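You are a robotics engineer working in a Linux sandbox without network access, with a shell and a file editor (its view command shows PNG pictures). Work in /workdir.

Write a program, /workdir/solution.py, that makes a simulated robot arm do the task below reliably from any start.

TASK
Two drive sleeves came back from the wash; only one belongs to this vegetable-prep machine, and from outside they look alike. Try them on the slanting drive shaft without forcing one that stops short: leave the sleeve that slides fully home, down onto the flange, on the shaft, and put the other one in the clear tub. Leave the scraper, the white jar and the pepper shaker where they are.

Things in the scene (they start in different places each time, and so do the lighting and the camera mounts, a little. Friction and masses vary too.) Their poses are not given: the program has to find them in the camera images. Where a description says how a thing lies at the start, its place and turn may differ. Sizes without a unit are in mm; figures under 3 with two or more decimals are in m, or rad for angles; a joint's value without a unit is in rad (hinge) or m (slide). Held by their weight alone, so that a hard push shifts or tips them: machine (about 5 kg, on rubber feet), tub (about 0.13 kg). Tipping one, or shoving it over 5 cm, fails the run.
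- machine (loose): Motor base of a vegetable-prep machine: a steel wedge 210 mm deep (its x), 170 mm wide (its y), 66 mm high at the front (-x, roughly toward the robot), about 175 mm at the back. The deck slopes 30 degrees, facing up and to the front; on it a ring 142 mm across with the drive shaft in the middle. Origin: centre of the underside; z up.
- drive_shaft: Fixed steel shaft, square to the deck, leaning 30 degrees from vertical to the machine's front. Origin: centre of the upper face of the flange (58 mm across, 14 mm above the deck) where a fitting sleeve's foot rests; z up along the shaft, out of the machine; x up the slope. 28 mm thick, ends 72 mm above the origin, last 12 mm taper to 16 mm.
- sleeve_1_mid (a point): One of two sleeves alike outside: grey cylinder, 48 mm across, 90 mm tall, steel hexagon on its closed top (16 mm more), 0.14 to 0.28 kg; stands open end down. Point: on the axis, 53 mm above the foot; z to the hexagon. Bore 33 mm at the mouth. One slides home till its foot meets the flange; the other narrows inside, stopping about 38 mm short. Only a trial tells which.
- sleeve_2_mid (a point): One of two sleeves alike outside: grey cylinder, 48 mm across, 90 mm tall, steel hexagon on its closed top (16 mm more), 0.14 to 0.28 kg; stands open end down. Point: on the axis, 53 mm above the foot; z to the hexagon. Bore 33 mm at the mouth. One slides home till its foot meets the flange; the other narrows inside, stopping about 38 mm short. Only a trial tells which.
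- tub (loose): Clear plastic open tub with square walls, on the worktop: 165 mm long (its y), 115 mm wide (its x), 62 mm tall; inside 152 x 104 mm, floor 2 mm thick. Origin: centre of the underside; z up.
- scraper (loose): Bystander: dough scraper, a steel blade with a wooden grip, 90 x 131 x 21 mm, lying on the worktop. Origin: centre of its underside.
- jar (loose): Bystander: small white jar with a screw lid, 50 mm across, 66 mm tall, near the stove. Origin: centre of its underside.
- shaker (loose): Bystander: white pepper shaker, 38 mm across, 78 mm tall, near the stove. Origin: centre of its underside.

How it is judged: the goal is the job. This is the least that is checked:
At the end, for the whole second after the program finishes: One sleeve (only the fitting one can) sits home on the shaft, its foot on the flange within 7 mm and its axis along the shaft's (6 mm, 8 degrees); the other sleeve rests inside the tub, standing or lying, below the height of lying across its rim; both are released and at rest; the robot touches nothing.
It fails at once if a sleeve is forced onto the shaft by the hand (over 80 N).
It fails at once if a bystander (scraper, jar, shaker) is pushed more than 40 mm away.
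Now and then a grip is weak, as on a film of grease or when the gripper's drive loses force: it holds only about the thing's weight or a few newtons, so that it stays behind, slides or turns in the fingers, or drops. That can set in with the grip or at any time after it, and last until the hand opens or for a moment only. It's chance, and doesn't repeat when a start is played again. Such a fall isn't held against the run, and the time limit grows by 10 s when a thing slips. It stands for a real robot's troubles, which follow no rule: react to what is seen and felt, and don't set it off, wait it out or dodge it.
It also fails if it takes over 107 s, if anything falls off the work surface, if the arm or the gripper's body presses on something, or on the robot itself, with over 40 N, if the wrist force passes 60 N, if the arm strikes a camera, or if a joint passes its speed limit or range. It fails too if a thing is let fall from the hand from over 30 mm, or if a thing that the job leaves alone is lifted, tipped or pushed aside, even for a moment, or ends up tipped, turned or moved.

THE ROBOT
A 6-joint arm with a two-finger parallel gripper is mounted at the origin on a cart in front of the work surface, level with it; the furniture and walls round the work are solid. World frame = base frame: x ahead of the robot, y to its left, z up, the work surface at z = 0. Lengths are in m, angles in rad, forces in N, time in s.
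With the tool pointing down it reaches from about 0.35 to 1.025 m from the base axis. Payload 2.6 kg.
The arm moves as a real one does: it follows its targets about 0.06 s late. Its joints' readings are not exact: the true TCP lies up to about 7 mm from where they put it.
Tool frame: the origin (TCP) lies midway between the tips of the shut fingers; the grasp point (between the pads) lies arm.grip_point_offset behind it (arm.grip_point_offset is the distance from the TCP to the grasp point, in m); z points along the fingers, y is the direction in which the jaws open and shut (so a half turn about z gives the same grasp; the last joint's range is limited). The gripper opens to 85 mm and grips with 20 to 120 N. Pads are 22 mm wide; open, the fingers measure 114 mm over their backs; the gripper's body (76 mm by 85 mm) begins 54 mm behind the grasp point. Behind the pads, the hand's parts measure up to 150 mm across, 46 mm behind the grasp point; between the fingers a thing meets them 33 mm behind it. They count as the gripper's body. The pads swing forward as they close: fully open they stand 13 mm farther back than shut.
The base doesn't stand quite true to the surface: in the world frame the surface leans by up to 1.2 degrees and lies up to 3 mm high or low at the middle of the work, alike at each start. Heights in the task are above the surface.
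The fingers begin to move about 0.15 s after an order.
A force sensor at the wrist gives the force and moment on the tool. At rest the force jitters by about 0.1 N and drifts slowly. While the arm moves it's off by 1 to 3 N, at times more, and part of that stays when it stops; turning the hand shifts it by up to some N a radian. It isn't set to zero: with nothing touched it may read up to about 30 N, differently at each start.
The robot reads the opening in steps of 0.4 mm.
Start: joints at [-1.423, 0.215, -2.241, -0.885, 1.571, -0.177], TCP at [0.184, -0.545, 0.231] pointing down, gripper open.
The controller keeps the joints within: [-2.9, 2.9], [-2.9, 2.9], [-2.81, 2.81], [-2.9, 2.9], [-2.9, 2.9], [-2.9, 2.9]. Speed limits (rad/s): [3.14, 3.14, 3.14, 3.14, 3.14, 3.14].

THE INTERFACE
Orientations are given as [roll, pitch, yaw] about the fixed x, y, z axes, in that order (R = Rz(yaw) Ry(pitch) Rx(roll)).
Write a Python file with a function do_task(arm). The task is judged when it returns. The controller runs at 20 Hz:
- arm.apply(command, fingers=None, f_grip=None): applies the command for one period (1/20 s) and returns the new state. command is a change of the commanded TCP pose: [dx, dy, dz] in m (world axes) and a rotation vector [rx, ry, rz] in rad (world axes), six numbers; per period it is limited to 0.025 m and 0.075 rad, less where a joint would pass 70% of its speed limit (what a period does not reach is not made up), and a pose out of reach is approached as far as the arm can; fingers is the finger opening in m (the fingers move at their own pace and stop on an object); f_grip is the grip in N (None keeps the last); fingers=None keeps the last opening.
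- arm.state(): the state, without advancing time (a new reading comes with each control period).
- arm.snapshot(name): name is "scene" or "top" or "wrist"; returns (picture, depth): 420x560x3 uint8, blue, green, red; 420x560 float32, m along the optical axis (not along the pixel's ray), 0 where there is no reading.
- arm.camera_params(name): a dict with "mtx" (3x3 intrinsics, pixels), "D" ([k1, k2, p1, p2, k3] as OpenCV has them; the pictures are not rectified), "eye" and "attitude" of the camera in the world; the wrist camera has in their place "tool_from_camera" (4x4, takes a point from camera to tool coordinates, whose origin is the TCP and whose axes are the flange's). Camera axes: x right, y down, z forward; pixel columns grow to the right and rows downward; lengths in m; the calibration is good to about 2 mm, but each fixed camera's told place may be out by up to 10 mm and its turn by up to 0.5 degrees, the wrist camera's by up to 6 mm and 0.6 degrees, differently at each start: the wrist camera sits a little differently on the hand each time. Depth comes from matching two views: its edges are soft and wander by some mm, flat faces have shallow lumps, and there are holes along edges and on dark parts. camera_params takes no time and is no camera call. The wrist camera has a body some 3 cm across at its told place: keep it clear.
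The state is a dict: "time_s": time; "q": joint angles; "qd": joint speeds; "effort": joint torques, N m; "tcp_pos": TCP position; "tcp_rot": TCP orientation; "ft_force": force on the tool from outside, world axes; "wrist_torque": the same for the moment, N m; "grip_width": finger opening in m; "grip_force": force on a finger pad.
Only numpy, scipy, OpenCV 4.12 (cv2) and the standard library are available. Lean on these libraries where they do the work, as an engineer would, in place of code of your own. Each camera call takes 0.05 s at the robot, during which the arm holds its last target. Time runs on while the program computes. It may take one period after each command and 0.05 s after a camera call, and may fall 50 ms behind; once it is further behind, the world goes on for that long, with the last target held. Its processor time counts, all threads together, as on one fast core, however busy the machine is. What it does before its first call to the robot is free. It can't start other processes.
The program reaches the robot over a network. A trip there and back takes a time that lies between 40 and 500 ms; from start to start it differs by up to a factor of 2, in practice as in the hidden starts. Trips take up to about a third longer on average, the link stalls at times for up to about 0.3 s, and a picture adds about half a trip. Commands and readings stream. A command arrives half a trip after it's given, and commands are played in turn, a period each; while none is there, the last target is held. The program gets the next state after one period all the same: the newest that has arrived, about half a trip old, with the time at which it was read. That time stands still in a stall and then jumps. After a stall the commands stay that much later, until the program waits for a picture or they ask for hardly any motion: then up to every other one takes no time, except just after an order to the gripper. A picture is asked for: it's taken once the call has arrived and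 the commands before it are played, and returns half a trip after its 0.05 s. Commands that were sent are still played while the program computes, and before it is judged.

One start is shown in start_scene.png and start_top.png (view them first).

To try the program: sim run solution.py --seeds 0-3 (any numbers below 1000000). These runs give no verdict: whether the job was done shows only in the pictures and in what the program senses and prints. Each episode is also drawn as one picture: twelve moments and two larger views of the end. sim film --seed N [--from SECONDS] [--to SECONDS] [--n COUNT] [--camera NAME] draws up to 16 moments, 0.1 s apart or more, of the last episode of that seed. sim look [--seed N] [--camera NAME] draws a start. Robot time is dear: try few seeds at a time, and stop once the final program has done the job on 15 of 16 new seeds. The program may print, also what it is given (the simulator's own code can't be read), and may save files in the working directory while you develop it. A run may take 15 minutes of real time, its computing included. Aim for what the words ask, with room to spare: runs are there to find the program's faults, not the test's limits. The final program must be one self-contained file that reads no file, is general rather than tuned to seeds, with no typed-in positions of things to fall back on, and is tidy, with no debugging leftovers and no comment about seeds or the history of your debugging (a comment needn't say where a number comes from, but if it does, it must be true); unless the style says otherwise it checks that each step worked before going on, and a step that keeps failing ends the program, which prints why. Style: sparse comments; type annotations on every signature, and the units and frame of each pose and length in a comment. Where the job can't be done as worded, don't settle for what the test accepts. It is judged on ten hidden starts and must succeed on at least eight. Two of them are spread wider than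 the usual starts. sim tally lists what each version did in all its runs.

View /workdir/start_scene.png

View /workdir/start_top.png

```bash
cd /workdir; ls -la; sim --help; nproc; python3 -V
```

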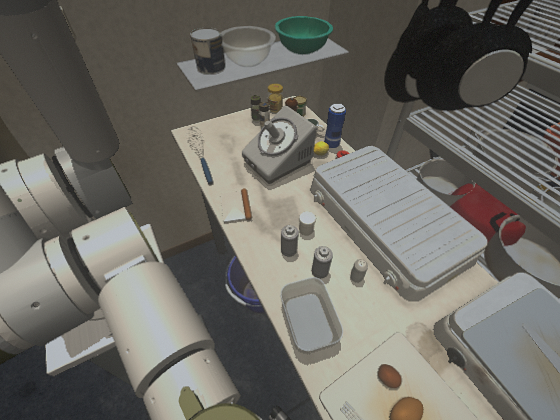

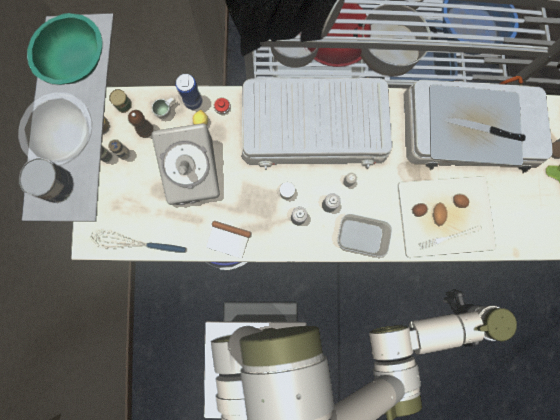

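```text
total 752
drwxr-xr-x  3 agent agent   4096 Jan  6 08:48 .
drwxr-xr-x 23 root  root    4096 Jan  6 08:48 ..
drwxr-xr-x  2 agent agent   4096 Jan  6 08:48 pics
-rw-r--r--  1 agent agent 374782 Jan  1  1970 start_scene.png
-rw-r--r--  1 agent agent 380162 Jan  1  1970 start_top.png
usage: sim [-h] {run,look,film,tally} ...

positional arguments:
  {run,look,film,tally}

options:
  -h, --help            show this help message and exit
4
Python 3.13.15
```

```bash
cd /workdir; for c in run look film tally; do sim $c --help; done; ls pics; python3 -c "import scipy,cv2,numpy;print(scipy.__version__,cv2.__version__,numpy.__version__)"; python3 -c "import matplotlib"; sim tally
```

```text
usage: sim run [-h] [--seeds SEEDS] [--film] program

positional arguments:
  program

options:
  -h, --help     show this help message and exit
  --seeds SEEDS
  --film
usage: sim look [-h] [--seed SEED] [--camera CAMERA]

options:
  -h, --help       show this help message and exit
  --seed SEED
  --camera CAMERA
usage: sim film [-h] [--seed SEED] [--from START] [--to STOP] [--n N]
                [--camera CAMERA]

options:
  -h, --help       show this help message and exit
  --seed SEED
  --from START
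  --to STOP
  --n N
  --camera CAMERA
usage: sim tally [-h] [program]

positional arguments:
  program

options:
  -h, --help  show this help message and exit
1.16.1 4.12.0 2.3.5
no runs yet
Traceback (most recent call last):
  File "<string>", line 1, in <module>
    import matplotlib
ModuleNotFoundError: No module named 'matplotlib'
```

```bash
cd /workdir; for s in 1 2 3 4 5 6; do sim look --seed $s --camera top; done; sim look --seed 1 --camera wrist; ls pics
```

```text
picture: /workdir/pics/look_1.png
picture: /workdir/pics/look_2.png
picture: /workdir/pics/look_3.png
picture: /workdir/pics/look_4.png
picture: /workdir/pics/look_5.png
picture: /workdir/pics/look_6.png
picture: /workdir/pics/look_7.png
look_1.png
look_2.png
look_3.png
look_4.png
look_5.png
look_6.png
look_7.png
```

```bash
cd /workdir; python3 -c "
import cv2,numpy as np
im=[cv2.imread(f'pics/look_{i}.png') for i in range(1,8)]
print([i.shape for i in im])
cv2.imwrite('m.png',np.vstack([np.hstack(im[:3]),np.hstack(im[3:6])]))"
```

View /workdir/m.png

View /workdir/pics/look_7.png

```text
[(420, 560, 3), (420, 560, 3), (420, 560, 3), (420, 560, 3), (420, 560, 3), (420, 560, 3), (420, 560, 3)]
```

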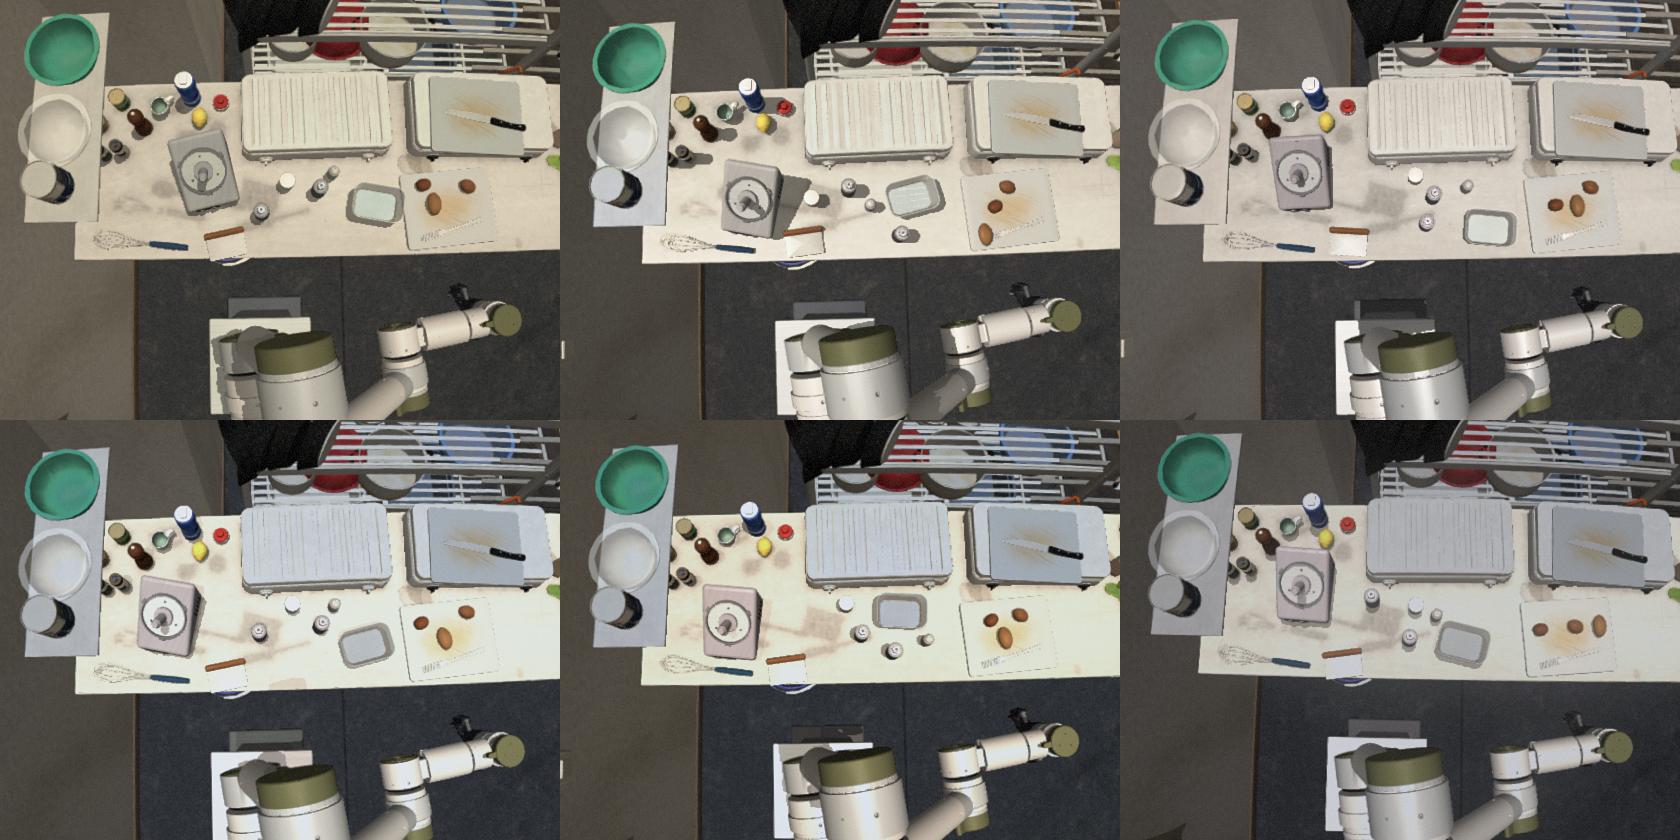

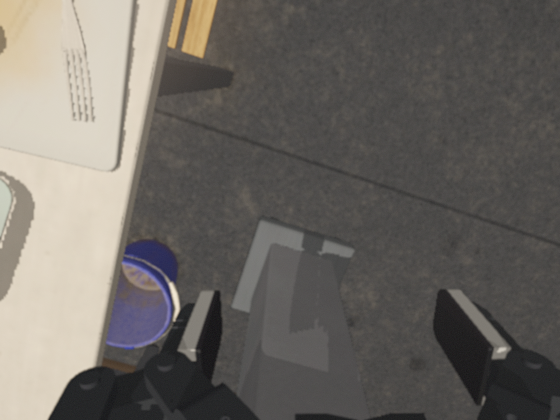

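```bash
cd /workdir; mkdir -p d; cat > cap.py <<'E'
import numpy as np, pickle, time, os
def do_task(arm):
    out={}
    for n in ("top","scene","wrist"):
        t=arm.state()["time_s"]
        out[n]=(arm.snapshot(n),arm.camera_params(n))
        print(n,arm.state()["time_s"]-t,arm.camera_params(n))
    out["state"]=arm.state()
    print(arm.state(),arm.grip_point_offset,[a for a in dir(arm) if a[0]!='_'])
    k=len(os.listdir("/workdir/d"))
    pickle.dump(out,open(f"/workdir/d/c{k}.pkl","wb"))
E
time sim run cap.py --seeds 0; ls d pics
```

```text
seed 0: ran (2.62 s)
  peaks (forces smoothed over 0.04 s; joint_speed as a share of its limit): {'wrist_N': 0.05, 'joint_speed': 0.0}
  printed:
    top 0.2667 {'mtx': array([[454.34678541,   0.        , 275.33609297],
           [  0.        , 454.34678541, 204.6662508 ],
           [  0.        ,   0.        ,   1.        ]]), 'D': array([-0.12649403,  0.        ,  0.        ,  0.        ,  0.        ]), 'eye': array([ 0.3251056 , -0.01811179,  1.46962919]), 'attitude': array([-2.99380978, -0.00969589, -1.57094639])}
    scene 0.45 {'mtx': array([[309.94974701,   0.        , 282.26654662],
           [  0.        , 309.94974701, 208.68135975],
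           [  0.        ,   0.        ,   1.        ]]), 'D': array([0.01547945, 0.        , 0.        , 0.        , 0.        ]), 'eye': array([ 0.21219202, -0.56796115,  0.7870383 ]), 'attitude': array([-2.435414  ,  0.03351457, -0.55335749])}
    wrist 0.48329999999999995 {'mtx': array([[372.34210018,   0.        , 282.00121386],
           [  0.        , 372.34210018, 210.8181699 ],
           [  0.        ,   0.        ,   1.        ]]), 'D': array([-0.01487507,  0.        ,  0.        ,  0.        ,  0.        ]), 'tool_from_camera': array([[-1.38659094e-04, -9.47591769e-01, -3.19483677e-01,
             8.20740009e-02],
           [ 9.99999949e-01, -2.23336694e-04,  2.28408933e-04,
            -2.35433466e-02],
           [-2.87790853e-04, -3.19483629e-01,  9.47591752e-01,
            -1.42457807e-01],
           [ 0.00000000e+00,  0.00000000e+00,  0.00000000e+00,
             1.00000000e+00]])}
    {'time_s': 1.2, 'q': array([-1.42367143,  0.21500065, -2.24091415, -0.88054845,  1.57077155,
           -0.17749824]), 'qd': array([-0.00037026,  0.00033537,  0.00037914, -0.00091783, -0.00017329,
           -0.00027174]), 'effort': array([ 5.23295055e-01, -5.74633347e+01,  3.10600704e+01, -6.55771928e+00,
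            1.13068107e-02,  8.35387358e-03]), 'tcp_pos': array([ 0.18324548, -0.54389218,  0.23024652]), 'tcp_rot': array([-3.14081012,  0.0045026 , -1.24617137]), 'ft_force': array([  5.91404551,  11.16822681, -18.93231013]), 'wrist_torque': array([ 0.36245893, -0.01574151,  0.10120523]), 'grip_force': 0.0, 'grip_width': 0.085376} 0.0187 ['MotionError', 'apply', 'camera_params', 'grip_point_offset', 'snapshot', 'state']
1 run
d:
c0.pkl

pics:
look_1.png
look_2.png
look_3.png
look_4.png
look_5.png
look_6.png
look_7.png

real	0m5.810s
user	0m0.028s
sys	0m0.008s
```

```bash
cd /workdir; sim run cap.py --seeds 1-5 | grep seed; cat > u.py <<'E'
import numpy as np, cv2, pickle
from scipy.spatial.transform import Rotation as Ro
def cloud(depth,p,T=None):
    h,w=depth.shape
    uv=np.stack(np.meshgrid(np.arange(w),np.arange(h)),-1).astype(np.float32).reshape(-1,1,2)
    n=cv2.undistortPoints(uv,p["mtx"],np.asarray(p["D"])).reshape(h,w,2)
    P=np.dstack([n*depth[...,None],depth])
    if T is None:
        R=Ro.from_euler("xyz",p["attitude"]).as_matrix();t=p["eye"]
    else: R=T[:3,:3];t=T[:3,3]
    return P@R.T+t
def col(z,lo,hi,valid):
    c=cv2.applyColorMap((np.clip((z-lo)/(hi-lo),0,1)*255).astype(np.uint8),cv2.COLORMAP_TURBO);c[~valid]=0;return c
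E
python3 -c "
from u import *
d=pickle.load(open('d/c0.pkl','rb'))
rows=[]
for n,sl in (('top',np.s_[60:280,90:440]),('scene',np.s_[90:370,150:430])):
    (im,dep),p=d[n];P=cloud(dep,p)
    r=np.hstack([im[sl],col(P[...,2],-.02,.2,dep>0)[sl]])
    rows.append(cv2.resize(r,(1600,int(r.shape[0]*1600/r.shape[1])),interpolation=cv2.INTER_NEAREST))
cv2.imwrite('m.png',np.vstack(rows))
"
```

View /workdir/m.png

```text
seed 1: ran (2.5 s)
seed 2: ran (2.51 s)
seed 3: ran (2.26 s)
seed 4: ran (2.31 s)
seed 5: ran (2.57 s)
```

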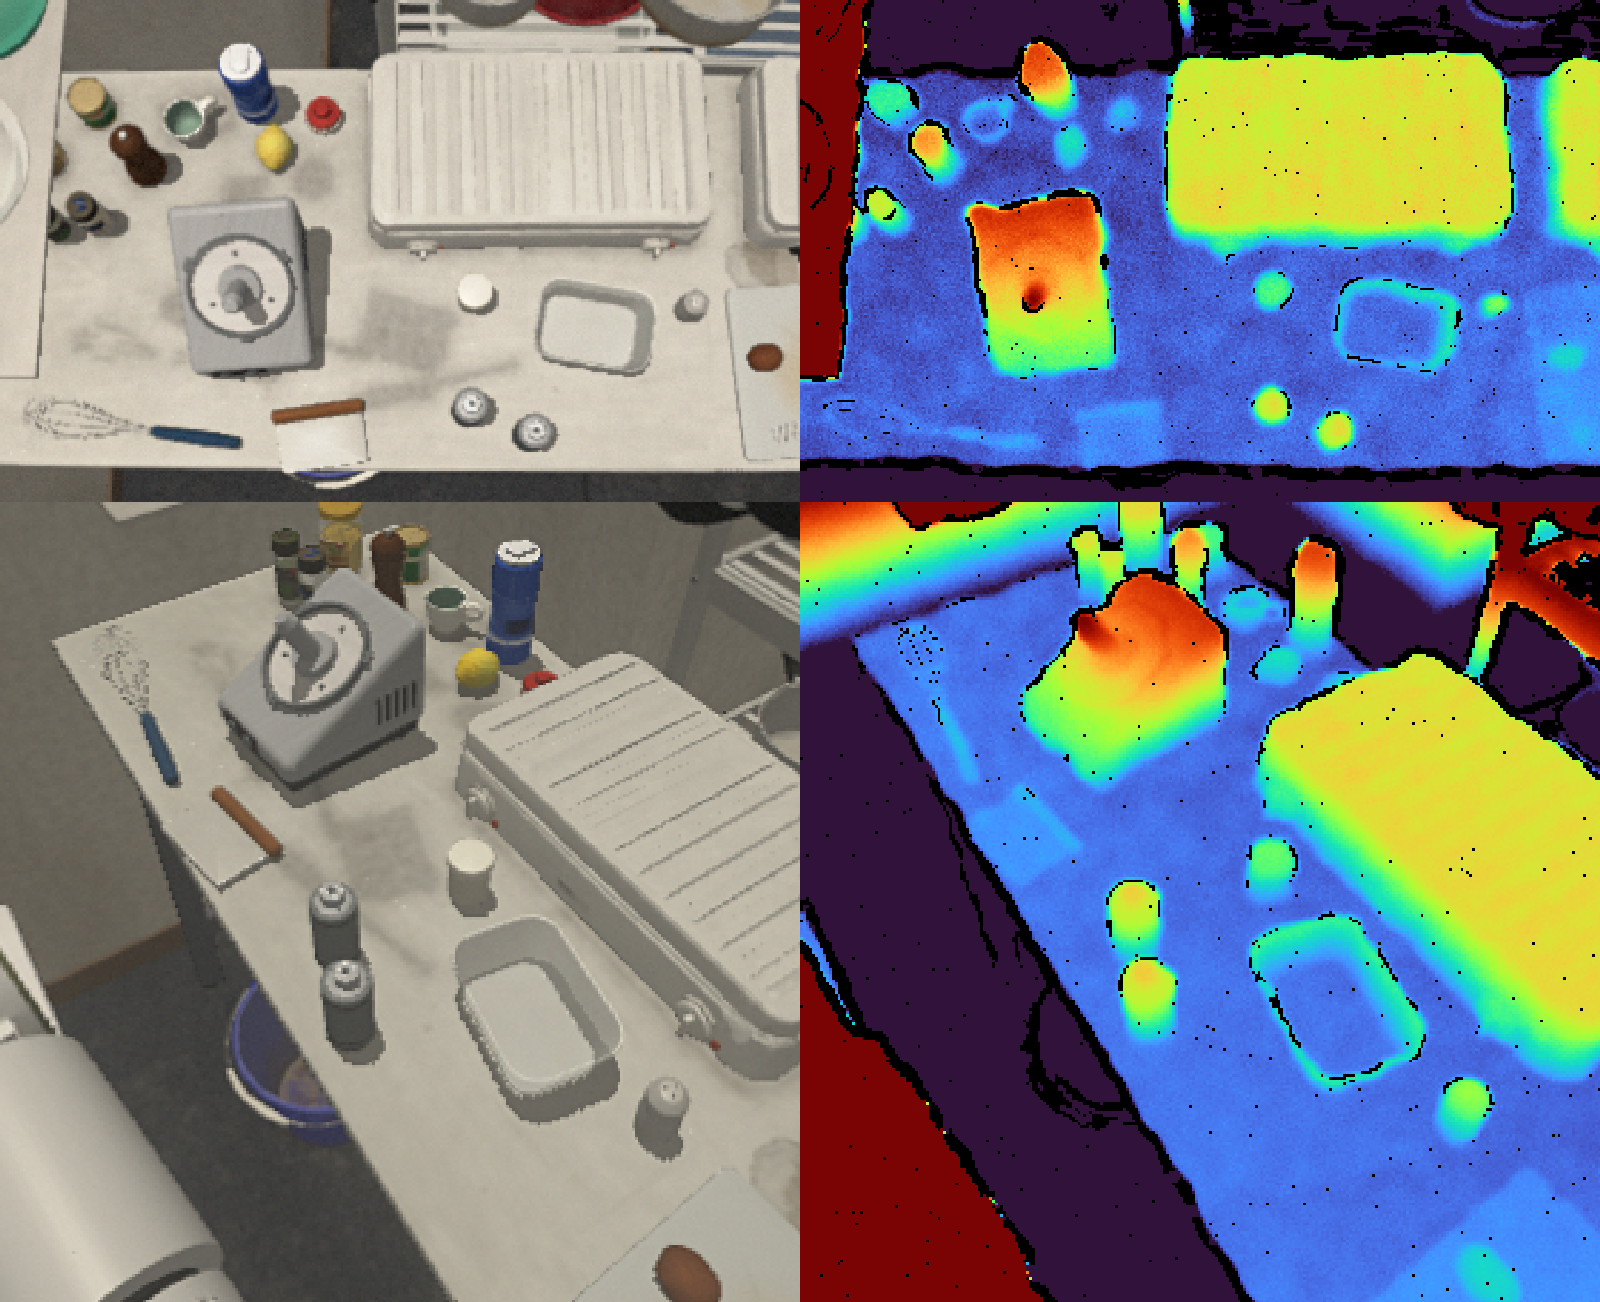

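```bash
cd /workdir; python3 -c "
from u import *
rows=[]
d=pickle.load(open('d/c0.pkl','rb'))
S=800
def draw(P,c,ax,lim):
    img=np.zeros((int((lim[3]-lim[2])*S),int((lim[1]-lim[0])*S),3),np.uint8)
    u=((lim[1]-P[:,ax[0]])*S).astype(int);v=((lim[3]-P[:,ax[1]])*S).astype(int)
    o=np.argsort(P[:,2])
    for i in o: cv2.circle(img,(int(u[i]),int(v[i])),1,tuple(int(x) for x in c[i]),-1)
    for a in np.arange(-1,1.6,.1):
        x=int((lim[1]-a)*S);y=int((lim[3]-a)*S)
        cv2.line(img,(x,0),(x,3000),(90,90,90));cv2.line(img,(0,y),(3000,y),(90,90,90))
        cv2.putText(img,'%.1f'%a,(x,12),0,.4,(255,255,255));cv2.putText(img,'%.1f'%a,(0,y),0,.4,(255,255,255))
    return img
Ps=[]
for n in ('top','scene'):
    (im,dep),p=d[n];P=cloud(dep,p)[dep>0];Ps.append(P[P[:,2]>-.05])
P=np.vstack(Ps)
c=col(P[:,2:3],-.02,.8,np.ones((len(P),1),bool))[:,0]
cv2.imwrite('m.png',np.vstack([draw(P,c,(1,0),(-.9,.9,-.1,1.3)),draw(P[P[:,0]>.35],c[P[:,0]>.35],(1,2),(-.9,.9,-.05,.9))]))
"
```

View /workdir/m.png

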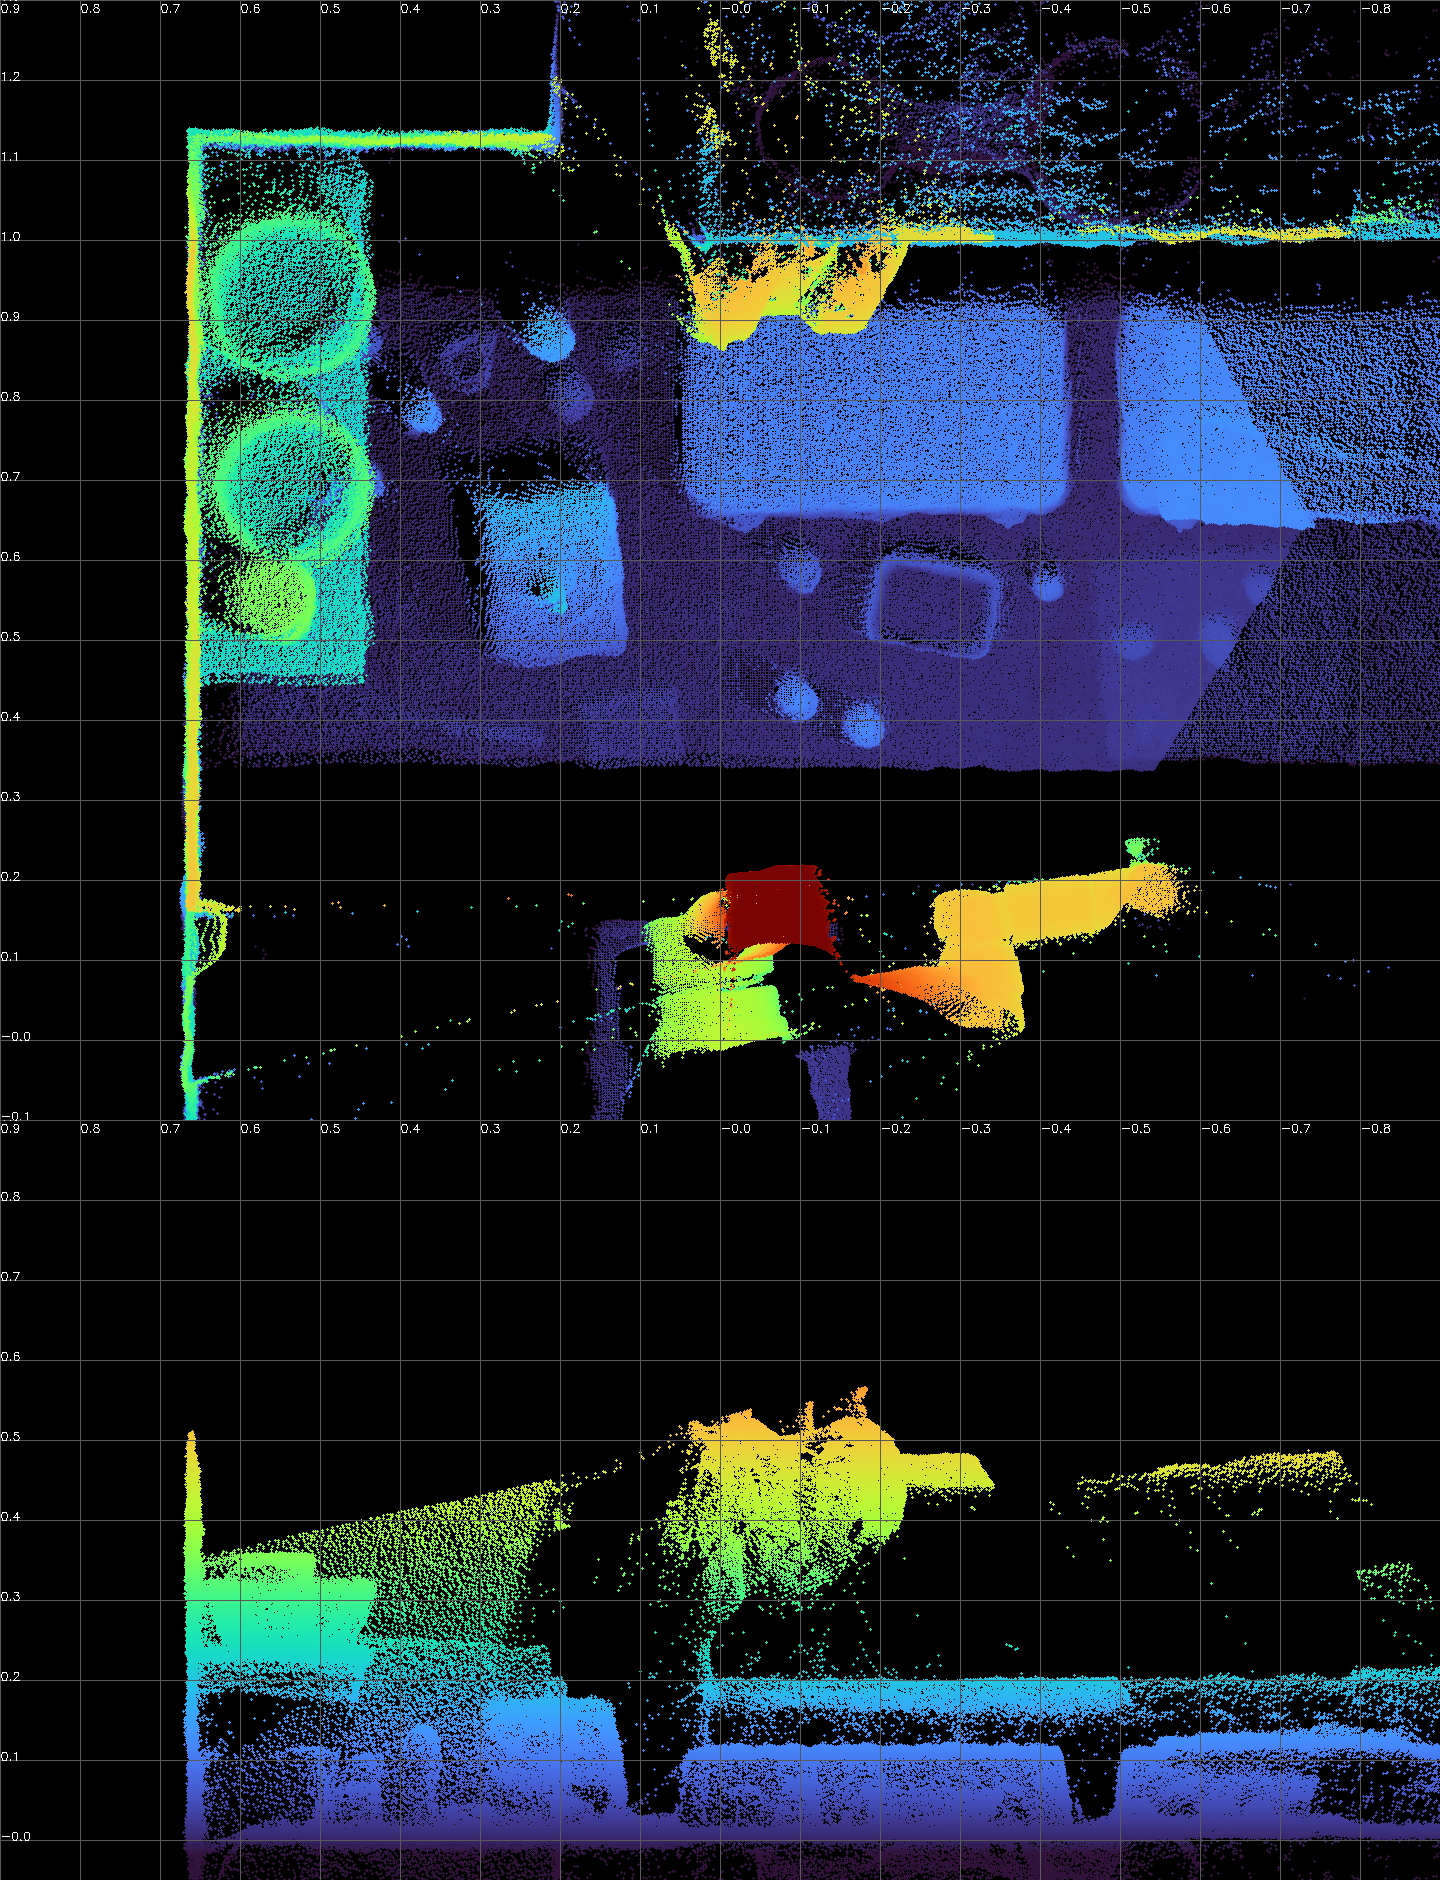

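```bash
cd /workdir; cat > ex1.py <<'E'
import numpy as np, pickle
from scipy.spatial.transform import Rotation as Ro
def down(yaw,tilt=0,az=0):
    return Ro.from_rotvec(-tilt*np.array([-np.sin(az),np.cos(az),0]))*Ro.from_euler("xyz",[np.pi,0,yaw])
def do_task(arm):
    s=arm.state(); log=[]; pics=[]
    cur=[s["tcp_pos"].copy(),Ro.from_euler("xyz",s["tcp_rot"])]
    def step(c,f=None,g=None):
        s=arm.apply(c,f,g); log.append((s,cur[0].copy(),cur[1].as_matrix())); return s
    def move(p,R,v=.3,w=.9):
        p=np.array(p,float);d=p-cur[0];r=(R*cur[1].inv()).as_rotvec()
        n=int(max(np.linalg.norm(d)/v,np.linalg.norm(r)/w,.3)*1.5*20)+1
        u=np.linspace(0,1,n+1);u=u*u*(3-2*u)
        for k in np.diff(u):
            cur[0]=cur[0]+d*k;cur[1]=Ro.from_rotvec(r*k)*cur[1];step(np.r_[d*k,r*k])
    def wait(n,f=None,g=None):
        for _ in range(n): step(np.zeros(6),f,g)
    def snap():
        wait(4);im=arm.snapshot("wrist");s=step(np.zeros(6));pics.append((im,s));print(s["time_s"],s["q"].round(2),(s["tcp_pos"]-cur[0]).round(4),(Ro.from_euler("xyz",s["tcp_rot"])*cur[1].inv()).as_rotvec().round(4),s["ft_force"].round(1))
    snap()
    move([.42,-.25,.25],down(-.4));snap()
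    move([.425,-.095,.17],down(0));snap()
    move([.425,-.095,.17],down(1.2));snap()
    move([.425,-.095,.17],down(-1.2));snap()
    az=.1; ax=np.array([-.5*np.cos(az),-.5*np.sin(az),.866]);o=np.array([.57,.215,.135])
    move([.45,0,.3],down(0))
    move(o+ax*.2,down(az,.5236,az));snap()
    move(o+ax*.12,down(az,.5236,az));snap()
    wait(20,0.0);snap()
    wait(20,0.048);snap()
    move(o+ax*.2,down(az+.8,.5236,az));snap()
    pickle.dump((log,pics,arm.camera_params("wrist")),open("/workdir/ex1.pkl","wb"))
E
time sim run ex1.py --seeds 0; python3 -c "
from u import *
log,pics,p=pickle.load(open('ex1.pkl','rb'))
r=[]
for i in (1,2,5,6,7,8):
    (im,dep),s=pics[i];r.append(np.hstack([im,col(dep,.08,.45,dep>0)]));print(dep[dep>0].min())
cv2.imwrite('m.png',np.hstack([np.vstack(r[:3]),np.vstack(r[3:])]))"
```

View /workdir/m.png

```text
seed 0: ran (24.41 s)
  peaks (forces smoothed over 0.04 s; joint_speed as a share of its limit): {'wrist_N': 3.86, 'joint_speed': 0.6}
  printed:
    0.5667 [-1.42  0.22 -2.24 -0.88  1.57 -0.18] [ 0.     -0.0001  0.0001] [-0.0002 -0.     -0.    ] [  5.8  10.9 -18.9]
    3.2167 [-0.75 -0.01 -2.43 -0.85  1.57 -0.35] [ 0.0003 -0.0009  0.0014] [-0.0037 -0.0039  0.0011] [  5.5  11.  -19. ]
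    4.825 [-0.46  0.16 -2.66 -1.26  1.57 -0.46] [ 0.0004 -0.0011  0.0006] [ 0.0005 -0.0038  0.    ] [  4.7  10.9 -19.2]
    7.5667 [-0.46  0.16 -2.66 -1.25  1.58 -1.66] [-0.     -0.0003  0.001 ] [ 0.004  -0.0021  0.002 ] [  5.5  10.2 -19. ]
    12.3417 [-0.46  0.16 -2.66 -1.25  1.57  0.74] [ 0.0007 -0.0012  0.0017] [-0.0049 -0.0018  0.0002] [  5.8  11.6 -19. ]
    16.125 [ 0.25  0.2  -2.68 -1.84  1.5   0.12] [ 0.0006 -0.0002  0.0022] [ 0.0005 -0.0065  0.0024] [  5.   11.2 -19.4]
    17.3167 [ 0.23  0.56 -2.62 -2.13  1.5   0.11] [-0.0004 -0.0013  0.0001] [-0.0015 -0.003  -0.0012] [  4.8  10.9 -19.3]
    19.0 [ 0.23  0.56 -2.62 -2.13  1.5   0.11] [ 0.0004 -0.0012  0.0015] [-0.0001 -0.0057 -0.0003] [  4.6  10.5 -19.7]
    20.7167 [ 0.23  0.56 -2.62 -2.13  1.5   0.11] [ 0.0004 -0.0011  0.0015] [-0.0001 -0.0057 -0.0003] [  4.8  10.7 -19.6]
    22.775 [ 0.24  0.2  -2.68 -1.84  1.5  -0.68] [ 0.0005 -0.0009  0.0029] [ 0.0051 -0.0069  0.0021] [  5.3  10.2 -19.5]
seed 0 drawn, picture: /workdir/pics/film_7_0.png
1 run
0.07875356
0.078514345
0.078544065
0.0777931
0.078413986
0.07877891

real	0m32.462s
user	0m0.021s
sys	0m0.017s
```

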